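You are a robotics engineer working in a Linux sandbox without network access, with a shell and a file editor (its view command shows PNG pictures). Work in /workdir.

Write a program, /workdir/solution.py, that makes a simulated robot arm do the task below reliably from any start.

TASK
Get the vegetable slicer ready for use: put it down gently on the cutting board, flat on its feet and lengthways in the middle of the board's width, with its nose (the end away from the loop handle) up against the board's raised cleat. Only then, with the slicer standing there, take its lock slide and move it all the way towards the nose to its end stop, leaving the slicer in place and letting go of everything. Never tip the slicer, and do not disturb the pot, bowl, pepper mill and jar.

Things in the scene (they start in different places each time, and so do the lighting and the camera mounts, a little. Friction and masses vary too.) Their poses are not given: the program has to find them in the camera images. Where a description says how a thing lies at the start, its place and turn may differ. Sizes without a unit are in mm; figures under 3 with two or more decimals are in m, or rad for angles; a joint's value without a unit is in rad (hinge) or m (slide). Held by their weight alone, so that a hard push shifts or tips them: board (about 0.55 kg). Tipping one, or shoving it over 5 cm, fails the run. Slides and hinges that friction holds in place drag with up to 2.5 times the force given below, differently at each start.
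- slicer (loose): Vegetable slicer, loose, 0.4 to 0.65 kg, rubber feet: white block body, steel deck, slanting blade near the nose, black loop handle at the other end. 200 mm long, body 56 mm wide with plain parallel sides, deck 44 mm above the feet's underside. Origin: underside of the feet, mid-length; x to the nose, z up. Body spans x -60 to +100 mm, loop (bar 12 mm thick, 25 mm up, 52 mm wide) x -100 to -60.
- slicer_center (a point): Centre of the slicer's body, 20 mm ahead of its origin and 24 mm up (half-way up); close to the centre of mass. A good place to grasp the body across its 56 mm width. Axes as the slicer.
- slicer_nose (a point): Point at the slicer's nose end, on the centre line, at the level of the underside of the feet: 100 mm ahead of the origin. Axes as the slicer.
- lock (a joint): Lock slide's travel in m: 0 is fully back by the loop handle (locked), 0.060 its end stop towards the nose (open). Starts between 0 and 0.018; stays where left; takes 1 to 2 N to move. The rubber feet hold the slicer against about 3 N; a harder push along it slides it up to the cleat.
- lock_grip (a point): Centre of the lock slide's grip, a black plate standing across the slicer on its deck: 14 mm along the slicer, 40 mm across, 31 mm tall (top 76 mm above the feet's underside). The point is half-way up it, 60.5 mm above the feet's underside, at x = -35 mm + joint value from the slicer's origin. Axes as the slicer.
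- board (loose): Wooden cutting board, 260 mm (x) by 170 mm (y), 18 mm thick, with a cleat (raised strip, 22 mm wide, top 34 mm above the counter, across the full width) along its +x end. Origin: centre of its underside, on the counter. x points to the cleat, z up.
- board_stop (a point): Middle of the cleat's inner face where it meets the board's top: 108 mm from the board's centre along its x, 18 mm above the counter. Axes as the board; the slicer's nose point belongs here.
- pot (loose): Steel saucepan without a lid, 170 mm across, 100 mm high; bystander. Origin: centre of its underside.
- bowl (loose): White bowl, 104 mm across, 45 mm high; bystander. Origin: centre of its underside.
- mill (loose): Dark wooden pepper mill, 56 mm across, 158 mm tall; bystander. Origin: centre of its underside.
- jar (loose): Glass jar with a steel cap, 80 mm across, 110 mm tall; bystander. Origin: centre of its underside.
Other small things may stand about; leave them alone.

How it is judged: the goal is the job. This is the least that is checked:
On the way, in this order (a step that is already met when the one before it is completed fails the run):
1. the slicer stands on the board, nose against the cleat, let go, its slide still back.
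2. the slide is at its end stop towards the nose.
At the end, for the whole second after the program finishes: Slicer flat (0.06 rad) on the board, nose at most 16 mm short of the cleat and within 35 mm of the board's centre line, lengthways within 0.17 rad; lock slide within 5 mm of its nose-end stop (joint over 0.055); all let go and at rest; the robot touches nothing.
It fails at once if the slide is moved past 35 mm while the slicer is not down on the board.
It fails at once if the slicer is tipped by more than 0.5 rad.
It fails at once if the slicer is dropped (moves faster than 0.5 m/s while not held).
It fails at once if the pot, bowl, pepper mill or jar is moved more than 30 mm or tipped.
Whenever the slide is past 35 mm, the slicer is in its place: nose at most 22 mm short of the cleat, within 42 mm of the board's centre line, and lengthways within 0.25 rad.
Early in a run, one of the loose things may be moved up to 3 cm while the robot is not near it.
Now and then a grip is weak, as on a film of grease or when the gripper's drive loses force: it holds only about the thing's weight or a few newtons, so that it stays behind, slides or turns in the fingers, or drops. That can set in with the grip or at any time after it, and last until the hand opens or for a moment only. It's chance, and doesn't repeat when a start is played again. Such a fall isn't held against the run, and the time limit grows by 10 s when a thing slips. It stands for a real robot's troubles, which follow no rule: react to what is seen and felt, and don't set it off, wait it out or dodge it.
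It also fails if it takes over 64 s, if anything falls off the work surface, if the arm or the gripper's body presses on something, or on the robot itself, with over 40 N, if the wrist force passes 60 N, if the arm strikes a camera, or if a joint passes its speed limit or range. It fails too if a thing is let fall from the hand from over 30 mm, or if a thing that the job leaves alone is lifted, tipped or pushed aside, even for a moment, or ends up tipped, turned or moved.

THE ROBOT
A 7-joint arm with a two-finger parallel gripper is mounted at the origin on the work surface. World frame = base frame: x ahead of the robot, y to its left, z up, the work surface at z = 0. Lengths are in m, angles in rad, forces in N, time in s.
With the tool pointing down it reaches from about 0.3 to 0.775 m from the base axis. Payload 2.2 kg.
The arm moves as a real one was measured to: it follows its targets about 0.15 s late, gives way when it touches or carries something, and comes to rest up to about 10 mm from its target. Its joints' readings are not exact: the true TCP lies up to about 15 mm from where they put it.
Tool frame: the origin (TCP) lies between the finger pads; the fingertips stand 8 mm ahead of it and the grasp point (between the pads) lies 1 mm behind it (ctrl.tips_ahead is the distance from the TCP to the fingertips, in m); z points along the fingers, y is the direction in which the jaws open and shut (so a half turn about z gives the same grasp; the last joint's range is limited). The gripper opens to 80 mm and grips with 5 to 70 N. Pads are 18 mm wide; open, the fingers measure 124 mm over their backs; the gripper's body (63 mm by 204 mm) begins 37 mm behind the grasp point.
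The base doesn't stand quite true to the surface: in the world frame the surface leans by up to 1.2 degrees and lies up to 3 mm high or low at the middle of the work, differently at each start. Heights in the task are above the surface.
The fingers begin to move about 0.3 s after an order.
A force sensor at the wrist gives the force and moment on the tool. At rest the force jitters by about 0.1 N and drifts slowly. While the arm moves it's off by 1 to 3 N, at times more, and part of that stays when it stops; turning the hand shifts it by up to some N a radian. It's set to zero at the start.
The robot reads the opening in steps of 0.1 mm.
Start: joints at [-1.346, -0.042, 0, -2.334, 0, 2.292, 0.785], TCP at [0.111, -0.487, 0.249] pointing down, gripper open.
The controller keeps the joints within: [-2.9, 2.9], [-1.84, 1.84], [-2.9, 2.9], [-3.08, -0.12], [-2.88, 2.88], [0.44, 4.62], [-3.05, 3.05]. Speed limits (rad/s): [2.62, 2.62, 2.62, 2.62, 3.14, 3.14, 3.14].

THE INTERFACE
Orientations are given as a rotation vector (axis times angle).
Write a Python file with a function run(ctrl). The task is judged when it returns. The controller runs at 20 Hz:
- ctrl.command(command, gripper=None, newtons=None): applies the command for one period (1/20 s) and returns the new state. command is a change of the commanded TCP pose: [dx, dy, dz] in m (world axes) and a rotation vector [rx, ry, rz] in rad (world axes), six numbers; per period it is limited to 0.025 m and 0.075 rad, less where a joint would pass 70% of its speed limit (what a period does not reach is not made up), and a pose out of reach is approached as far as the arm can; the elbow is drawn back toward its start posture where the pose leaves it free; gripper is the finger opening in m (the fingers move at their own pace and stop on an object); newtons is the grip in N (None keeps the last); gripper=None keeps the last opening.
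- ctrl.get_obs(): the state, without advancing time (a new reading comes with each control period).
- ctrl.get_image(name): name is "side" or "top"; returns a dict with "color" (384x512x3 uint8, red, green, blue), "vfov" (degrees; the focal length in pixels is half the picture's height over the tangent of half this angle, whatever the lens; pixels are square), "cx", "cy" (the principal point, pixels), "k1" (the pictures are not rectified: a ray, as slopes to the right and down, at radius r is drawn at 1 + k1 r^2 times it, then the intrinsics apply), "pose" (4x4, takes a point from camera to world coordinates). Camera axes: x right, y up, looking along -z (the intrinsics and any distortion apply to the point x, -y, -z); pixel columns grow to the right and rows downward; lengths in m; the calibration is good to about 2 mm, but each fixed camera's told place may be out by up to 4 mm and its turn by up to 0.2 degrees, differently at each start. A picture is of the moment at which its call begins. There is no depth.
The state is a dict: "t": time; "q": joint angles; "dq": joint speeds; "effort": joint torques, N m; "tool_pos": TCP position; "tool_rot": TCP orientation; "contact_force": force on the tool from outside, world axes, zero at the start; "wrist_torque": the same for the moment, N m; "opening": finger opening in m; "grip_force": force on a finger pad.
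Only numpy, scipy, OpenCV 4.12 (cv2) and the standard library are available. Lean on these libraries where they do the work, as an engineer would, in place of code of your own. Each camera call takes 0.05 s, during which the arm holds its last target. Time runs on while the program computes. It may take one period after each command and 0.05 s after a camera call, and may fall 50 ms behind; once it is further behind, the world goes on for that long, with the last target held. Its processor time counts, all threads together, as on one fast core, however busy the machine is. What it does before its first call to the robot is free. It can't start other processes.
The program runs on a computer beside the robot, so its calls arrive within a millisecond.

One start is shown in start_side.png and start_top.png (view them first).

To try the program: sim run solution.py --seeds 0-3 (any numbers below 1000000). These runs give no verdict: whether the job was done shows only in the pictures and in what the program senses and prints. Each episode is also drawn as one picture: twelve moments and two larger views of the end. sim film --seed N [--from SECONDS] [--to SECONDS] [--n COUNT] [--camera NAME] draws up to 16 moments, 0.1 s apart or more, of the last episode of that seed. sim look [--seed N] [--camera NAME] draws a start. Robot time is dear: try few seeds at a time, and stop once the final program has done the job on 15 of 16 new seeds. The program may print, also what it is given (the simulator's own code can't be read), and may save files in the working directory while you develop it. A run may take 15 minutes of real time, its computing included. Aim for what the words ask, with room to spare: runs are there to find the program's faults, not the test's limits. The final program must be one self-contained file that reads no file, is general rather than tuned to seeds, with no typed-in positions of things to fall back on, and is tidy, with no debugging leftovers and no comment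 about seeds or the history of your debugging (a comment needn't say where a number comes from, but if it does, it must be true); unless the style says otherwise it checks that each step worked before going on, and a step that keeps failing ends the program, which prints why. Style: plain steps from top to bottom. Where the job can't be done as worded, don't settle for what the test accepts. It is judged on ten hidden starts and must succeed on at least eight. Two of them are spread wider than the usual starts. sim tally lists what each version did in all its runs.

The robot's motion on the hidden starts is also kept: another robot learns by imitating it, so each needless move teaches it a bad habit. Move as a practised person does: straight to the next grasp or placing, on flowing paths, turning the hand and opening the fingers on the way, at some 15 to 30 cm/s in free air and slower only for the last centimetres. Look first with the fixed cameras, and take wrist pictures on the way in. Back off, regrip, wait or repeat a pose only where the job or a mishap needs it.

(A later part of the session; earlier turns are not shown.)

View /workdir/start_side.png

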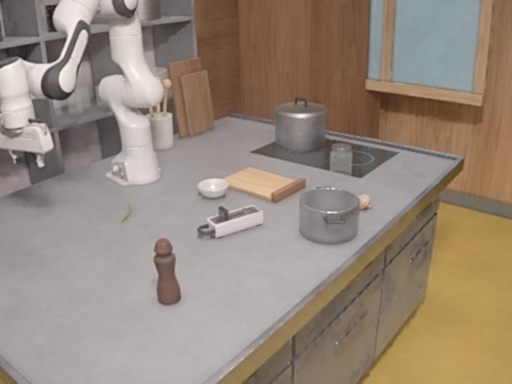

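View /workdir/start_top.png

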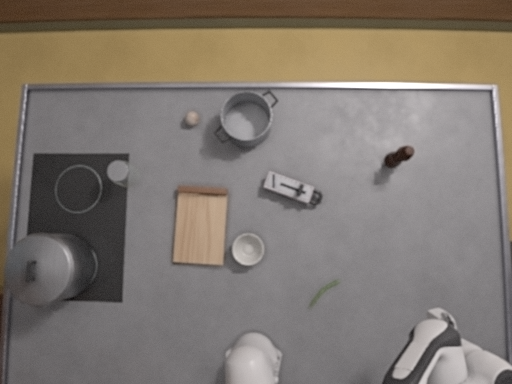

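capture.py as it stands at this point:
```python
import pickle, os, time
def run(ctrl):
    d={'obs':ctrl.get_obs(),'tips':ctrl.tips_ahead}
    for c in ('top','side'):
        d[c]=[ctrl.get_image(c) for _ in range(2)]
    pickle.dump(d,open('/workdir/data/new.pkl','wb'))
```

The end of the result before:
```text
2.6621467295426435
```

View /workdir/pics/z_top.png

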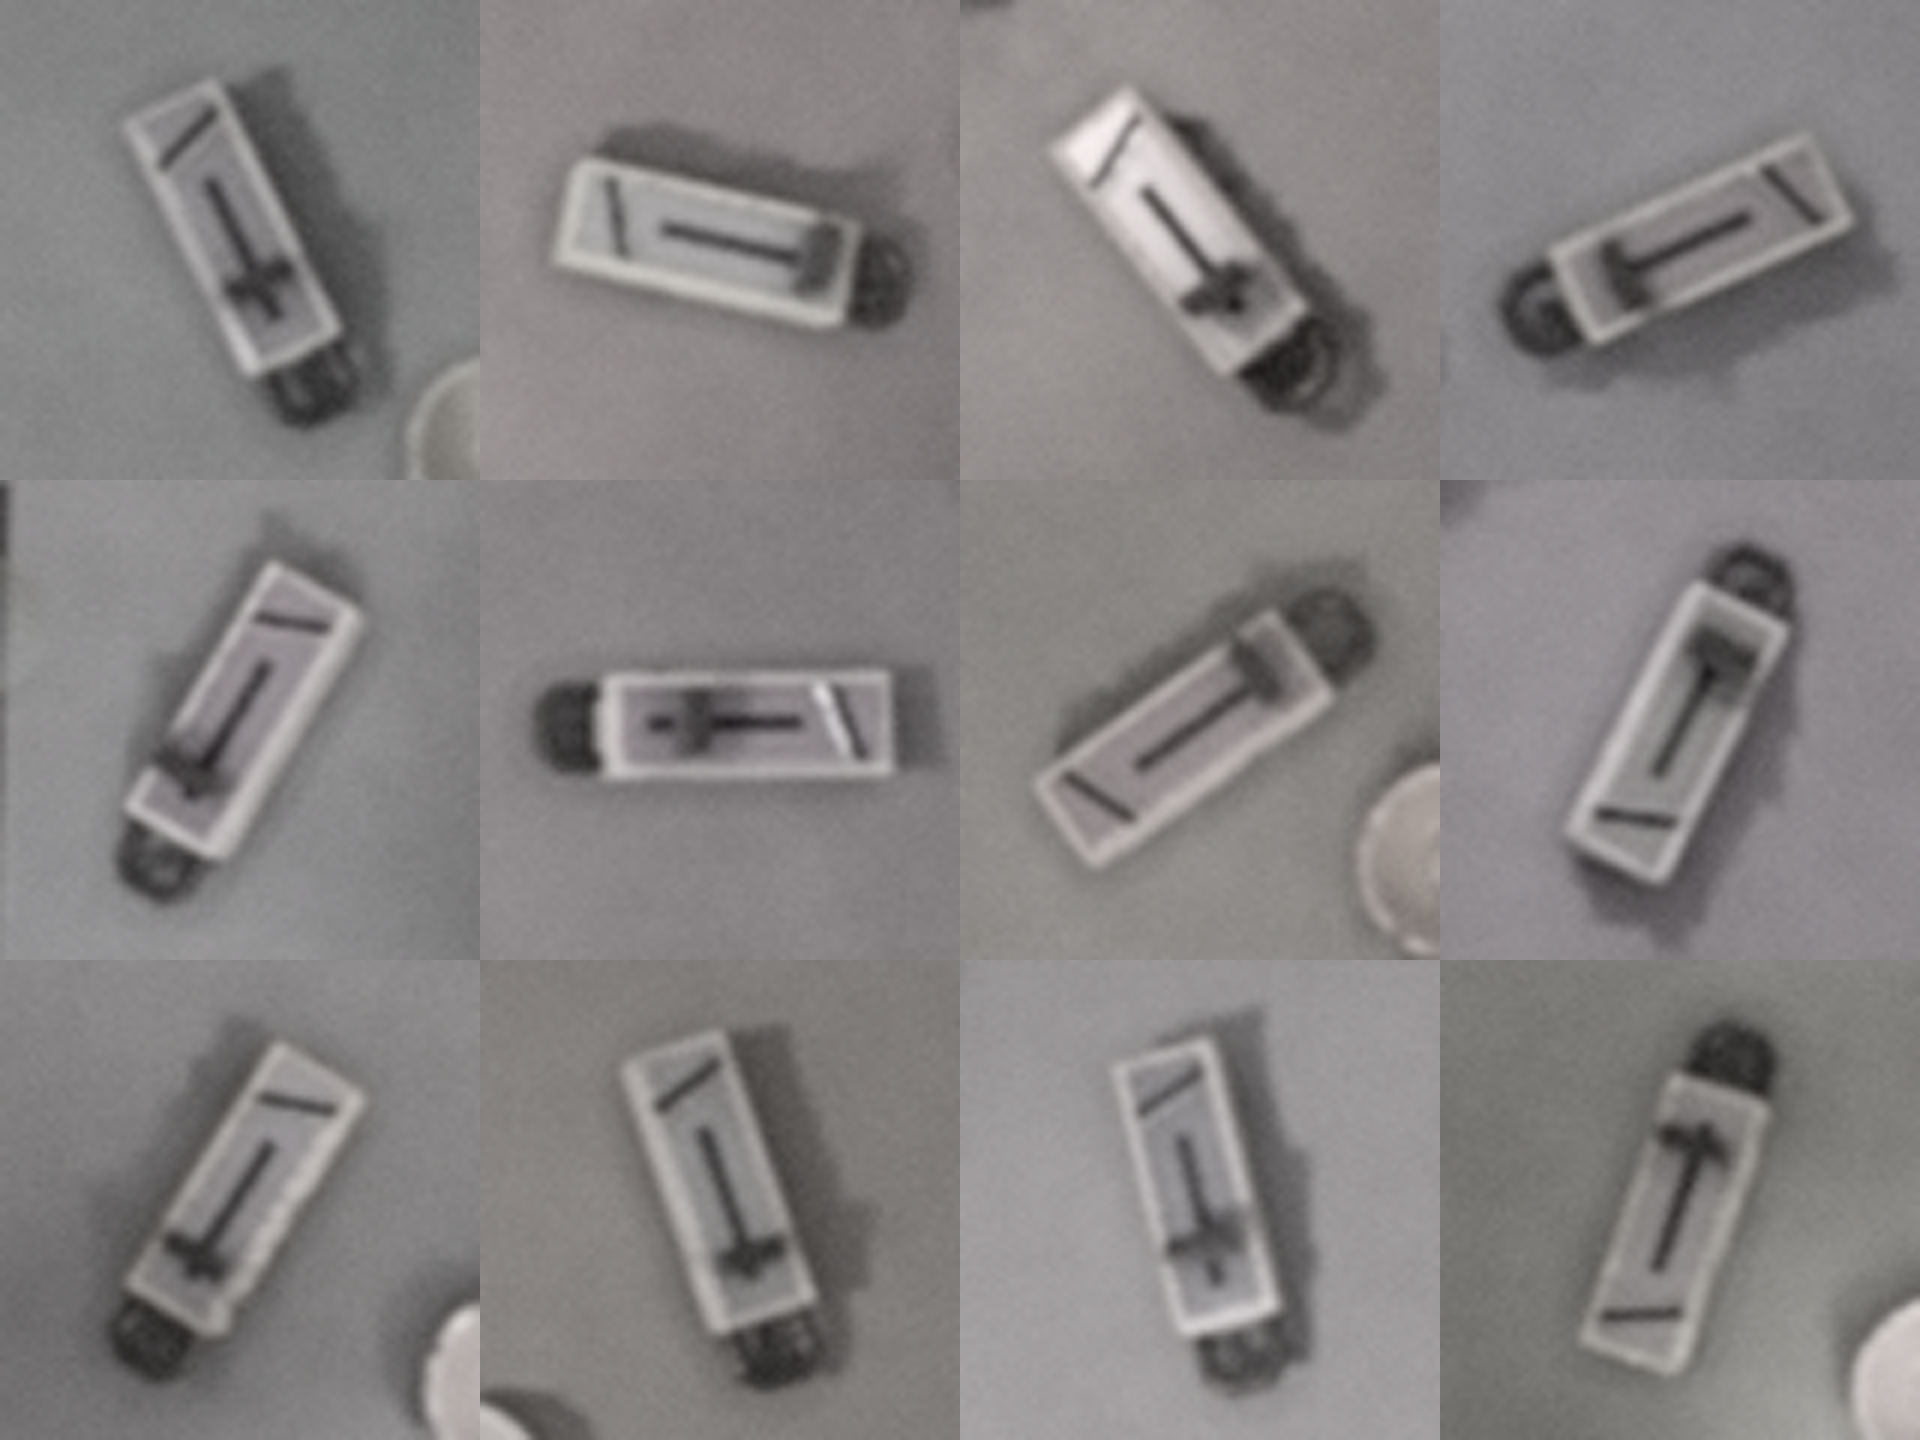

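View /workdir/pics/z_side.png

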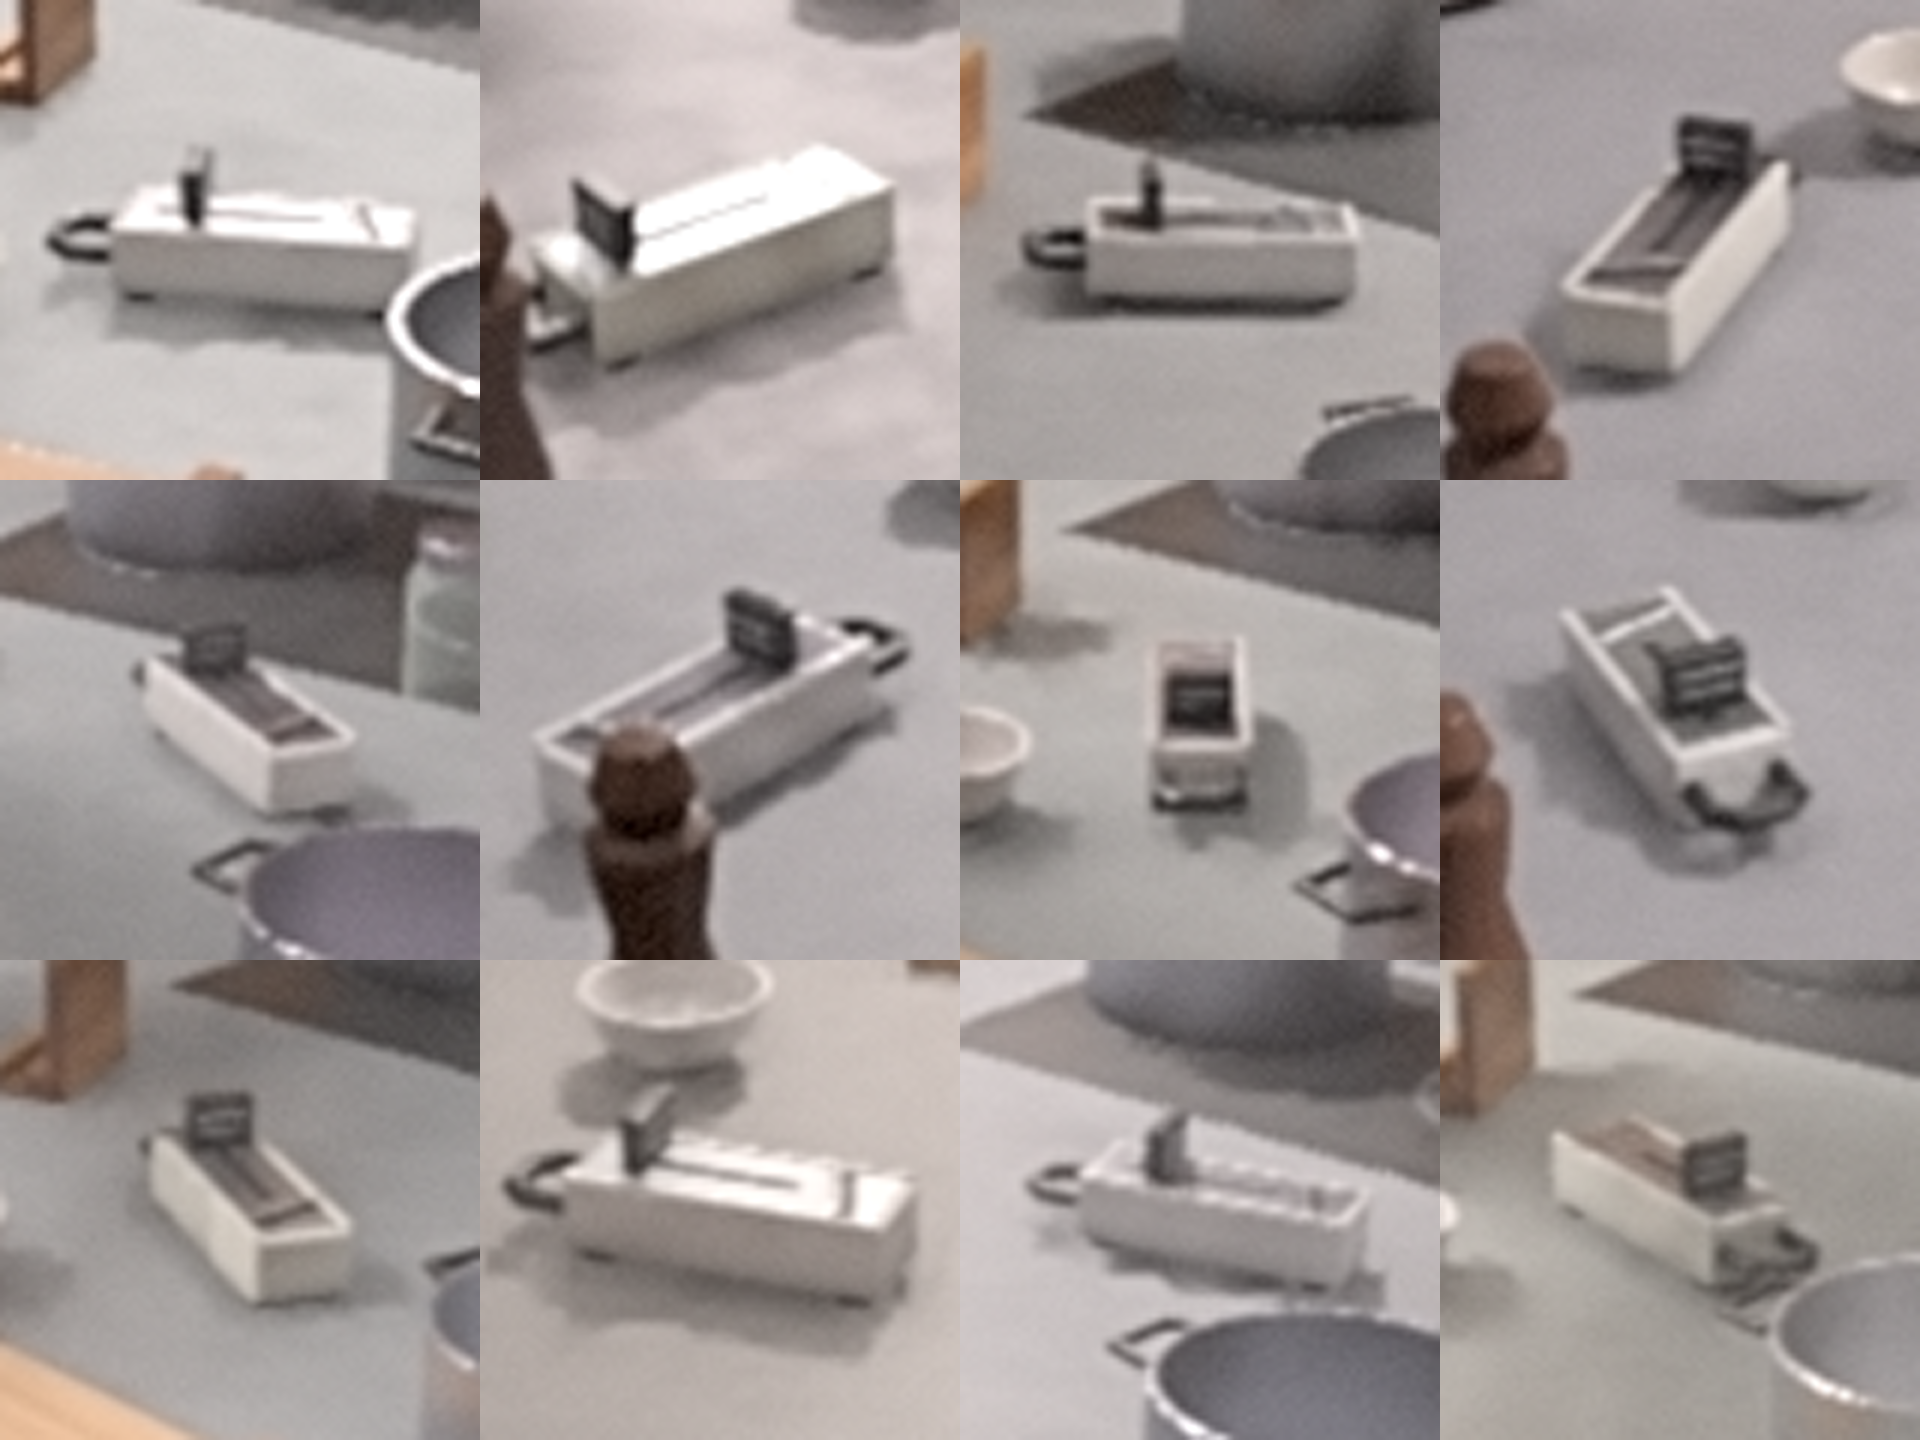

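```bash
cd /workdir; cat > v0.py <<'E'
import numpy as np, cv2, pickle, time
cv2.setNumThreads(1)
class View:
    def __init__(s,im):
        s.rgb=im['color'].astype(np.float32); s.R=im['pose'][:3,:3]; s.eye=im['pose'][:3,3]
        s.f=s.rgb.shape[0]/2/np.tan(np.radians(im['vfov'])/2); s.c=np.array([im['cx'],im['cy']]); s.k1=im['k1']
    def project(s,P):
        c=(P-s.eye)@s.R; xy=c[...,:2]*[1,-1]/-c[...,2:]
        return s.c+s.f*xy*(1+s.k1*(xy**2).sum(-1,keepdims=True))
    def sample(s,img,P):
        uv=s.project(P).astype(np.float32); return cv2.remap(img,uv[...,0],uv[...,1],cv2.INTER_CUBIC,borderMode=cv2.BORDER_REPLICATE)
def grid(xs,ys,z):
    X,Y=np.meshgrid(xs,ys,indexing='ij'); return np.stack([X,Y,np.full_like(X,z)],-1)
def Rz(a): return np.array([[np.cos(a),-np.sin(a),0],[np.sin(a),np.cos(a),0],[0,0,1]])
def tmpl(x,y):
    t=np.zeros_like(x)
    t[(abs(x-.02)<.08)&(abs(y)<.028)]=1
    t[(abs(x-.02)<.075)&(abs(y)<.023)]=.1
    t[(abs(x-.0)<.045)&(abs(y)<.003)]=-1
    t[(abs(x+.026)<.008)&(abs(y)<.02)]=-.8
    t[(x<-.06)&(np.hypot(x+.072,y)<.026)]=-1
    return t
def bp(a): return cv2.GaussianBlur(a,(0,0),.8)-cv2.GaussianBlur(a,(0,0),4)
if __name__=='__main__':
  from scipy.optimize import minimize
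  xs=np.arange(.15,.9,.003); ys=np.arange(-.6,.6,.003); G=grid(xs,ys,.044)
  k=np.arange(-38,39)*.003; K=grid(k,k,0)
  A=np.arange(60)*np.pi/30
  T=[bp(tmpl(*(K@Rz(a))[...,:2].transpose(2,0,1)).astype(np.float32)) for a in A]
  out=[];L=grid(np.arange(-.12,.12,.001),np.arange(-.05,.05,.001),.044);poses=[]
  for s in range(24):
    v=View(pickle.load(open(f'data/s{s}.pkl','rb'))['top'][0]); g=np.log(v.rgb[...,2]+10); t0=time.time()
    I=bp(v.sample(g,G)); r=[cv2.minMaxLoc(cv2.matchTemplate(I,t,cv2.TM_CCORR_NORMED)) for t in T]
    i=np.argmax([x[1] for x in r]); p=np.array([xs[r[i][3][1]+38],ys[r[i][3][0]+38],A[i]])
    print(s,p.round(3),round(r[i][1],2),time.time()-t0); poses.append((v,g,p))
  ref=tmpl(L[...,0],L[...,1]).astype(np.float32)
  def b2(a): a=cv2.GaussianBlur(a,(0,0),1.5)-cv2.GaussianBlur(a,(0,0),6); return a/np.linalg.norm(a)
  for it in range(2):
    R=b2(ref);ims=[]
    for v,g,p in poses:
        f=lambda q:v.sample(g,L@Rz(p[2]+q[2]*10).T+[p[0]+q[0],p[1]+q[1],0])
        q=minimize(lambda q:-(b2(f(q))*R).sum(),np.zeros(3),method='Nelder-Mead',options=dict(initial_simplex=np.vstack([np.zeros(3),np.eye(3)*.002]),xatol=1e-4)).x
        ims.append(f(q))
    ref=np.mean(ims,0)
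  im=cv2.resize(cv2.normalize(ref,None,0,255,cv2.NORM_MINMAX).T[::-1].copy(),None,fx=6,fy=6).astype(np.uint8)
  cv2.imwrite('pics/avg.png',im)
E
python3 v0.py
```

View /workdir/pics/avg.png

```text
0 [0.516 0.093 0.524] 0.63 0.11957907676696777
1 [ 0.528 -0.3    1.361] 0.66 0.11086511611938477
2 [0.435 0.276 0.733] 0.59 0.11090898513793945
3 [ 0.435 -0.177  5.131] 0.77 0.11153817176818848
4 [0.516 0.309 5.76 ] 0.75 0.11141133308410645
5 [ 0.492 -0.279  4.712] 0.71 0.11208558082580566
6 [0.492 0.171 2.199] 0.69 0.11323332786560059
7 [ 0.528 -0.246  2.723] 0.72 0.10079240798950195
8 [0.468 0.144 5.76 ] 0.78 0.10107207298278809
9 [ 0.528 -0.147  0.314] 0.74 0.1117868423461914
10 [0.51  0.273 0.209] 0.57 0.11302852630615234
11 [0.489 0.147 2.827] 0.75 0.11298370361328125
12 [ 0.573 -0.153  4.084] 0.62 0.1134636402130127
13 [ 0.522 -0.12   0.105] 0.58 0.11412787437438965
14 [ 0.618 -0.081  2.409] 0.66 0.11312675476074219
15 [0.498 0.264 3.037] 0.6 0.11141467094421387
16 [ 0.6   -0.201  1.78 ] 0.68 0.11138916015625
17 [0.504 0.216 6.074] 0.62 0.11157464981079102
18 [ 0.552 -0.105  5.131] 0.76 0.11439847946166992
19 [ 0.546 -0.279  3.351] 0.5 0.1132054328918457
20 [ 0.447 -0.267  4.712] 0.69 0.11289310455322266
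21 [0.543 0.144 3.456] 0.67 0.11198115348815918
22 [ 0.555 -0.189  4.084] 0.69 0.11234021186828613
23 [0.558 0.147 3.456] 0.71 0.11203455924987793
```

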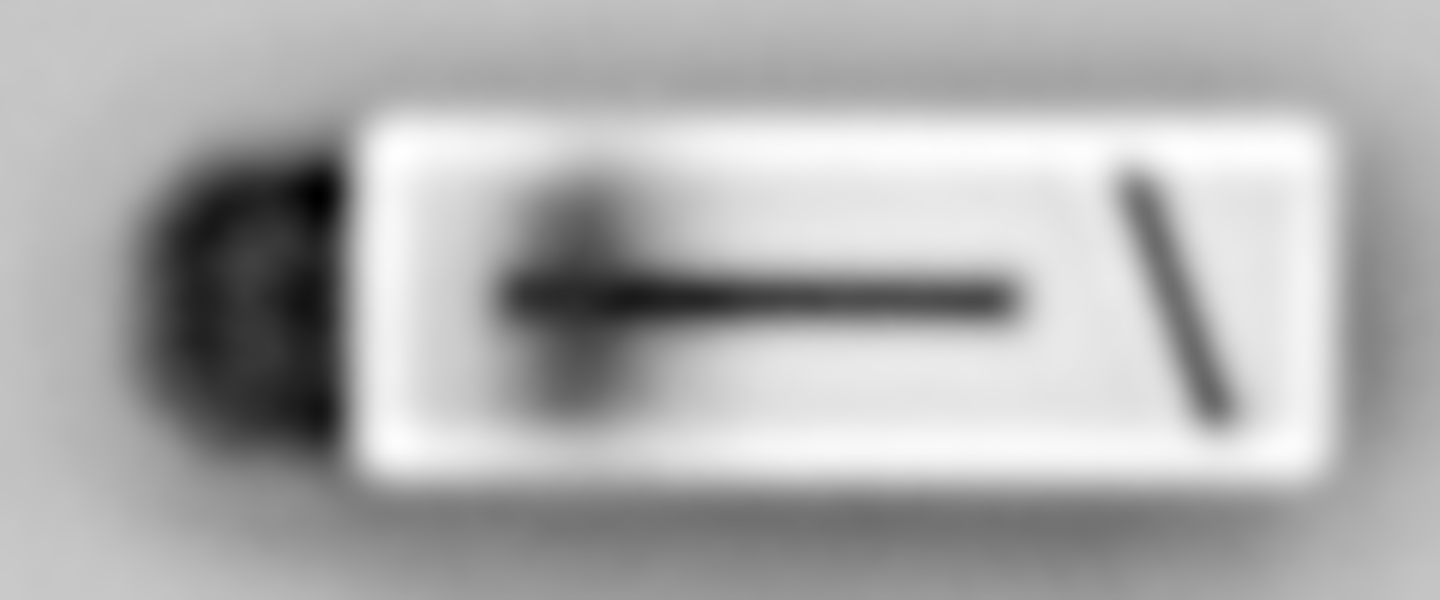

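```bash
cd /workdir; cat > exp1.py <<'E'
import pickle,numpy as np
from scipy.spatial.transform import Rotation as Ro
def run(ctrl):
    P=eval(open('/workdir/arg.txt').read())
    o=ctrl.get_obs(); pos=o['tool_pos'].copy(); yaw=-1.346; log=[]; pics=[]
    def snap(): pics.append({'obs':ctrl.get_obs(),'top':ctrl.get_image('top'),'side':ctrl.get_image('side')})
    def go(p,a,T,wait=8):
        nonlocal pos,yaw
        p0,a0=pos.copy(),yaw; n=int(T*20)
        for i in range(1,n+1+wait):
            s=min(i/n,1); s=s*s*(3-2*s); pn=p0+(np.array(p)-p0)*s; an=a0+(a-a0)*s
            o=ctrl.command([*(pn-pos),0,0,an-yaw]); pos,yaw=pn,an; log.append((pos.copy(),yaw,o))
    snap()
    x,y,a=P
    go([x,y,.24],a,3.2); snap()
    go([x,y,.115],a,1); snap()
    for k in (1,2,3):
        go([x,y,.115],a+k*.7,.9); snap()
    pickle.dump((log,pics),open('/workdir/data/new.pkl','wb'))
E
for a in "3 0.44,-0.19,-1.15" "8 0.485,0.135,-0.52" "4 0.53,0.3,-0.52"; do set -- $a; echo "($2)" > arg.txt; sim run exp1.py --seeds $1; mv data/new.pkl data/h$1.pkl; done
cat > hz.py <<'E'
from v0 import *
from scipy.spatial.transform import Rotation as Ro
import matplotlib; matplotlib.use('Agg'); import matplotlib.pyplot as plt
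E
python3 -c "import matplotlib"
cat > hz.py <<'E'
from v0 import *
from scipy.spatial.transform import Rotation as Ro
np.set_printoptions(precision=4,suppress=True,linewidth=200)
for c in('top','side'):
  rows=[]
  for s in (3,8,4):
    log,pics=pickle.load(open(f'data/h{s}.pkl','rb'));r=[]
    for p in pics[2:]:
        v=View(p[c]);u=v.project(p['obs']['tool_pos']+[0,0,.04]);t=v.project(p['obs']['tool_pos'])
        im=cv2.resize(cv2.getRectSubPix(p[c]['color'],(96,96),tuple(u.round()+.5)),None,fx=5,fy=5,interpolation=cv2.INTER_CUBIC)
        cv2.circle(im,tuple(((t-u.round()+47)*5+2).astype(int)),3,(255,0,0),-1);r.append(im)
    rows.append(np.hstack(r))
  cv2.imwrite(f'pics/h_{c}.png',np.vstack(rows)[...,::-1])
log,pics=pickle.load(open(f'data/h8.pkl','rb'))
for p,a,o in log[::3]:
    R=Ro.from_rotvec(o['tool_rot']).as_matrix()
    print(round(o['t'],2),p,(o['tool_pos']-p)*1000,round(np.arctan2(R[1,0],R[0,0])-a,3),R[:2,2],o['contact_force'].round(1))
E
python3 hz.py
```

View /workdir/pics/h_top.png

View /workdir/pics/h_side.png

```text
seed 3: ran (10.8 s)
  peaks (forces smoothed over 0.04 s; joint_speed as a share of its limit): {'wrist_N': 1.0, 'joint_speed': 0.35}
seed 3 drawn, picture: /workdir/pics/film_27_3.png
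1 run
seed 8: ran (10.8 s)
  peaks (forces smoothed over 0.04 s; joint_speed as a share of its limit): {'wrist_N': 0.95, 'joint_speed': 0.35}
seed 8 drawn, picture: /workdir/pics/film_28_8.png
1 run
seed 4: ran (10.8 s)
  peaks (forces smoothed over 0.04 s; joint_speed as a share of its limit): {'wrist_N': 1.03, 'joint_speed': 0.35}
seed 4 drawn, picture: /workdir/pics/film_29_4.png
1 run
0.15 [ 0.1115 -0.4862  0.2486] [-0.2617 -0.4395  0.0017] -0.001 [-0.0004  0.0016] [-0.1 -0.1 -0.1]
0.3 [ 0.1155 -0.4796  0.2485] [-4.0062 -6.7967 -0.0507] -0.009 [-0.0005  0.0019] [-0.5 -0.1  0.1]
0.45 [ 0.1237 -0.4659  0.2483] [ -8.4566 -16.9466  -2.5055] -0.018 [-0.0022  0.0079] [-1.2  0.7  0.5]
0.6 [ 0.1358 -0.4458  0.248 ] [-10.7639 -26.1726  -5.8148] -0.02 [-0.0058  0.0176] [-0.6 -0.2 -1.1]
0.75 [ 0.1513 -0.4201  0.2477] [-12.8082 -32.8313  -5.9772] -0.023 [-0.0107  0.0229] [ 0.2 -0.6 -0.5]
0.9 [ 0.1697 -0.3895  0.2473] [-15.0449 -37.3163  -4.987 ] -0.027 [-0.0176  0.0249] [ 1.1  0.5 -0.6]
1.05 [ 0.1905 -0.3548  0.2468] [-16.5871 -40.4637  -4.6093] -0.032 [-0.0214  0.027 ] [ 1.7 -0.1  0.8]
1.2 [ 0.2134 -0.3167  0.2462] [-17.6372 -43.1361  -4.5774] -0.036 [-0.0236  0.0269] [ 1.6  0.5 -0.5]
1.35 [ 0.2378 -0.2762  0.2457] [-18.2516 -45.2561  -4.5441] -0.039 [-0.0242  0.0229] [3.6 0.  0.8]
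1.5 [ 0.2633 -0.2338  0.2451] [-18.5943 -46.5984  -4.4031] -0.041 [-0.0227  0.0155] [-0.2 -1.7 -0. ]
1.65 [ 0.2894 -0.1904  0.2445] [-18.9118 -47.0338  -4.027 ] -0.042 [-0.0189  0.0063] [-0.2 -1.2 -0.5]
1.8 [ 0.3156 -0.1467  0.2439] [-19.4128 -46.3911  -3.3385] -0.042 [-0.0134 -0.002 ] [1.2 1.3 1. ]
1.95 [ 0.3416 -0.1036  0.2433] [-20.8941 -44.4991  -2.7902] -0.042 [-0.0094 -0.007 ] [2.  0.1 0.7]
2.1 [ 0.3667 -0.0617  0.2427] [-25.3473 -42.0134  -1.3803] -0.041 [-0.0062 -0.0141] [ 0.5  1.9 -2.5]
2.25 [ 0.3907 -0.0219  0.2422] [-28.8032 -39.6882   3.2848] -0.039 [ 0.0015 -0.0245] [ 1.9  1.6 -0.2]
2.4 [0.4129 0.0151 0.2417] [-30.5392 -36.1503   5.5649] -0.038 [ 0.003  -0.0217] [ 1.9  1.6 -0.4]
2.55 [0.433  0.0486 0.2412] [-29.3375 -31.7804   5.7465] -0.039 [ 0.0059 -0.0065] [ 0.4  0.1 -0.6]
2.7 [0.4505 0.0776 0.2408] [-26.9229 -28.3775   5.1679] -0.036 [ 0.0046 -0.0004] [ 0.9  0.3 -0.3]
2.85 [0.4649 0.1016 0.2405] [-23.6723 -24.1989   4.5236] -0.029 [0.0018 0.002 ] [ 0.6 -1.5 -0.4]
3.0 [0.4758 0.1196 0.2402] [-19.5388 -19.0573   3.7986] -0.021 [-0.0003  0.0038] [ 0.1 -0.8 -0.5]
3.15 [0.4826 0.131  0.2401] [-14.5502 -11.9446   2.5658] -0.012 [-0.0008  0.0057] [ 0.6  1.2 -0.2]
3.3 [0.485 0.135 0.24 ] [-8.7511 -4.2478  1.2721] -0.001 [-0.0009  0.008 ] [ 0.5  1.  -0.4]
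3.45 [0.485 0.135 0.24 ] [-4.5568 -0.903   0.0007] 0.005 [-0.0022  0.0102] [ 0.4  0.4 -0. ]
3.6 [0.485 0.135 0.24 ] [-3.6722 -1.6299 -0.4851] 0.005 [-0.0031  0.0107] [ 0.5 -0.   0. ]
3.85 [0.485  0.135  0.2391] [-3.7215 -1.156   0.76  ] 0.006 [-0.0025  0.0112] [ 0.8 -0.2 -0.2]
4.0 [0.485 0.135 0.227] [-3.8179 -1.1518 12.387 ] 0.006 [-0.0033  0.0105] [0.4 0.1 0.5]
4.15 [0.485  0.135  0.2048] [-5.2884 -1.8039 26.1832] 0.006 [-0.0157  0.0068] [ 0.2 -0.4  1. ]
4.3 [0.485  0.135  0.1775] [-6.48   -2.4479 31.1413] 0.006 [-0.0235  0.0055] [ 0.7 -0.5  0. ]
4.45 [0.485  0.135  0.1502] [-6.9822 -2.7941 29.1877] 0.006 [-0.0278  0.0061] [ 1.3 -0.8  0.4]
4.6 [0.485 0.135 0.128] [-6.7346 -2.7442 23.2004] 0.005 [-0.0297  0.0071] [0.2 0.4 1.7]
4.75 [0.485  0.135  0.1159] [-6.1509 -2.4453 12.4463] 0.005 [-0.0301  0.008 ] [ 1.2  0.3 -1.7]
4.9 [0.485 0.135 0.115] [-5.9145 -2.1612 -0.0054] 0.004 [-0.0288  0.0089] [ 0.8  0.4 -0.5]
5.05 [0.485 0.135 0.115] [-5.0049 -1.8316 -1.606 ] 0.005 [-0.0249  0.0074] [ 0.1 -0.1  0.4]
5.2 [0.485 0.135 0.115] [-4.0774 -1.5518 -1.3186] 0.007 [-0.0227  0.0045] [0.7 0.  0.3]
5.45 [0.485 0.135 0.115] [-3.901  -1.8536 -1.7177] -0.044 [-0.0218  0.0004] [ 0.6 -0.2  0.1]
5.6 [0.485 0.135 0.115] [-4.0467 -1.0465 -1.7537] -0.145 [-0.0215 -0.0005] [ 0.7 -0.4  0.3]
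5.75 [0.485 0.135 0.115] [-4.0661 -0.7744 -1.7211] -0.211 [-0.0214 -0.0005] [ 0.1 -0.2 -0.7]
5.9 [0.485 0.135 0.115] [-3.9841 -0.7463 -1.6572] -0.229 [-0.0212 -0.0005] [ 0.7  0.2 -0.2]
6.05 [0.485 0.135 0.115] [-3.9203 -0.7411 -1.6185] -0.199 [-0.0211 -0.0004] [-0.2 -1.  -0.6]
6.2 [0.485 0.135 0.115] [-3.8447 -0.718  -1.5751] -0.117 [-0.0209 -0.0003] [0.6 0.9 0.8]
6.35 [0.485 0.135 0.115] [-3.7803 -0.6945 -1.5559] -0.047 [-0.0205 -0.0002] [ 1.5  1.1 -0.2]
6.5 [0.485 0.135 0.115] [-3.7267 -0.6901 -1.5223] -0.026 [-0.0203 -0.0002] [1.2 0.1 0.1]
6.75 [0.485 0.135 0.115] [-3.4408 -1.6129 -1.7605] -0.023 [-0.0196 -0.0022] [ 1.   0.2 -0.1]
6.9 [0.485 0.135 0.115] [-3.502  -1.3851 -1.896 ] -0.093 [-0.0192 -0.0033] [0.8 0.2 0.2]
7.05 [0.485 0.135 0.115] [-3.5168 -1.2361 -1.9344] -0.174 [-0.019  -0.0038] [ 1.5  1.1 -0.3]
7.2 [0.485 0.135 0.115] [-3.4339 -1.2218 -1.8861] -0.221 [-0.0188 -0.0037] [0.2 0.6 0.3]
7.35 [0.485 0.135 0.115] [-3.3348 -1.2049 -1.823 ] -0.222 [-0.0185 -0.0036] [ 0.8  0.6 -1.2]
7.5 [0.485 0.135 0.115] [-3.2653 -1.1788 -1.7966] -0.175 [-0.0183 -0.0035] [0.9 1.4 1.8]
7.65 [0.485 0.135 0.115] [-3.1924 -1.153  -1.7537] -0.084 [-0.0179 -0.0034] [ 0.8  1.4 -0.1]
7.8 [0.485 0.135 0.115] [-3.1357 -1.1269 -1.7264] -0.035 [-0.0177 -0.0033] [1.3 0.9 0.4]
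7.95 [0.485 0.135 0.115] [-3.1141 -1.1098 -1.7199] -0.02 [-0.0176 -0.0033] [ 0.9  0.5 -0. ]
8.2 [0.485 0.135 0.115] [-2.9337 -1.6748 -1.8566] -0.038 [-0.0171 -0.0046] [1.  0.3 0.4]
8.35 [0.485 0.135 0.115] [-2.9631 -1.5379 -1.9504] -0.121 [-0.0168 -0.0055] [ 1.3  1.  -0.2]
8.5 [0.485 0.135 0.115] [-2.9825 -1.4114 -1.9661] -0.192 [-0.0167 -0.0055] [ 0.5  1.1 -0.7]
8.65 [0.485 0.135 0.115] [-2.9304 -1.396  -1.9359] -0.225 [-0.0165 -0.0055] [ 1.   1.6 -0.1]
8.8 [0.485 0.135 0.115] [-2.8773 -1.3877 -1.9027] -0.21 [-0.0163 -0.0054] [1.  2.1 0.1]
8.95 [0.485 0.135 0.115] [-2.8306 -1.3559 -1.8736] -0.146 [-0.0162 -0.0054] [ 2.4  0.5 -0.4]
9.1 [0.485 0.135 0.115] [-2.8068 -1.3405 -1.8657] -0.059 [-0.016  -0.0053] [0.8 0.5 0.4]
9.25 [0.485 0.135 0.115] [-2.774  -1.3359 -1.8496] -0.027 [-0.0159 -0.0053] [ 0.4  1.5 -0. ]
9.4 [0.485 0.135 0.115] [-2.7528 -1.3346 -1.8374] -0.017 [-0.0158 -0.0052] [1.1 1.1 0. ]
Traceback (most recent call last):
  File "<string>", line 1, in <module>
    import matplotlib
ModuleNotFoundError: No module named 'matplotlib'
```

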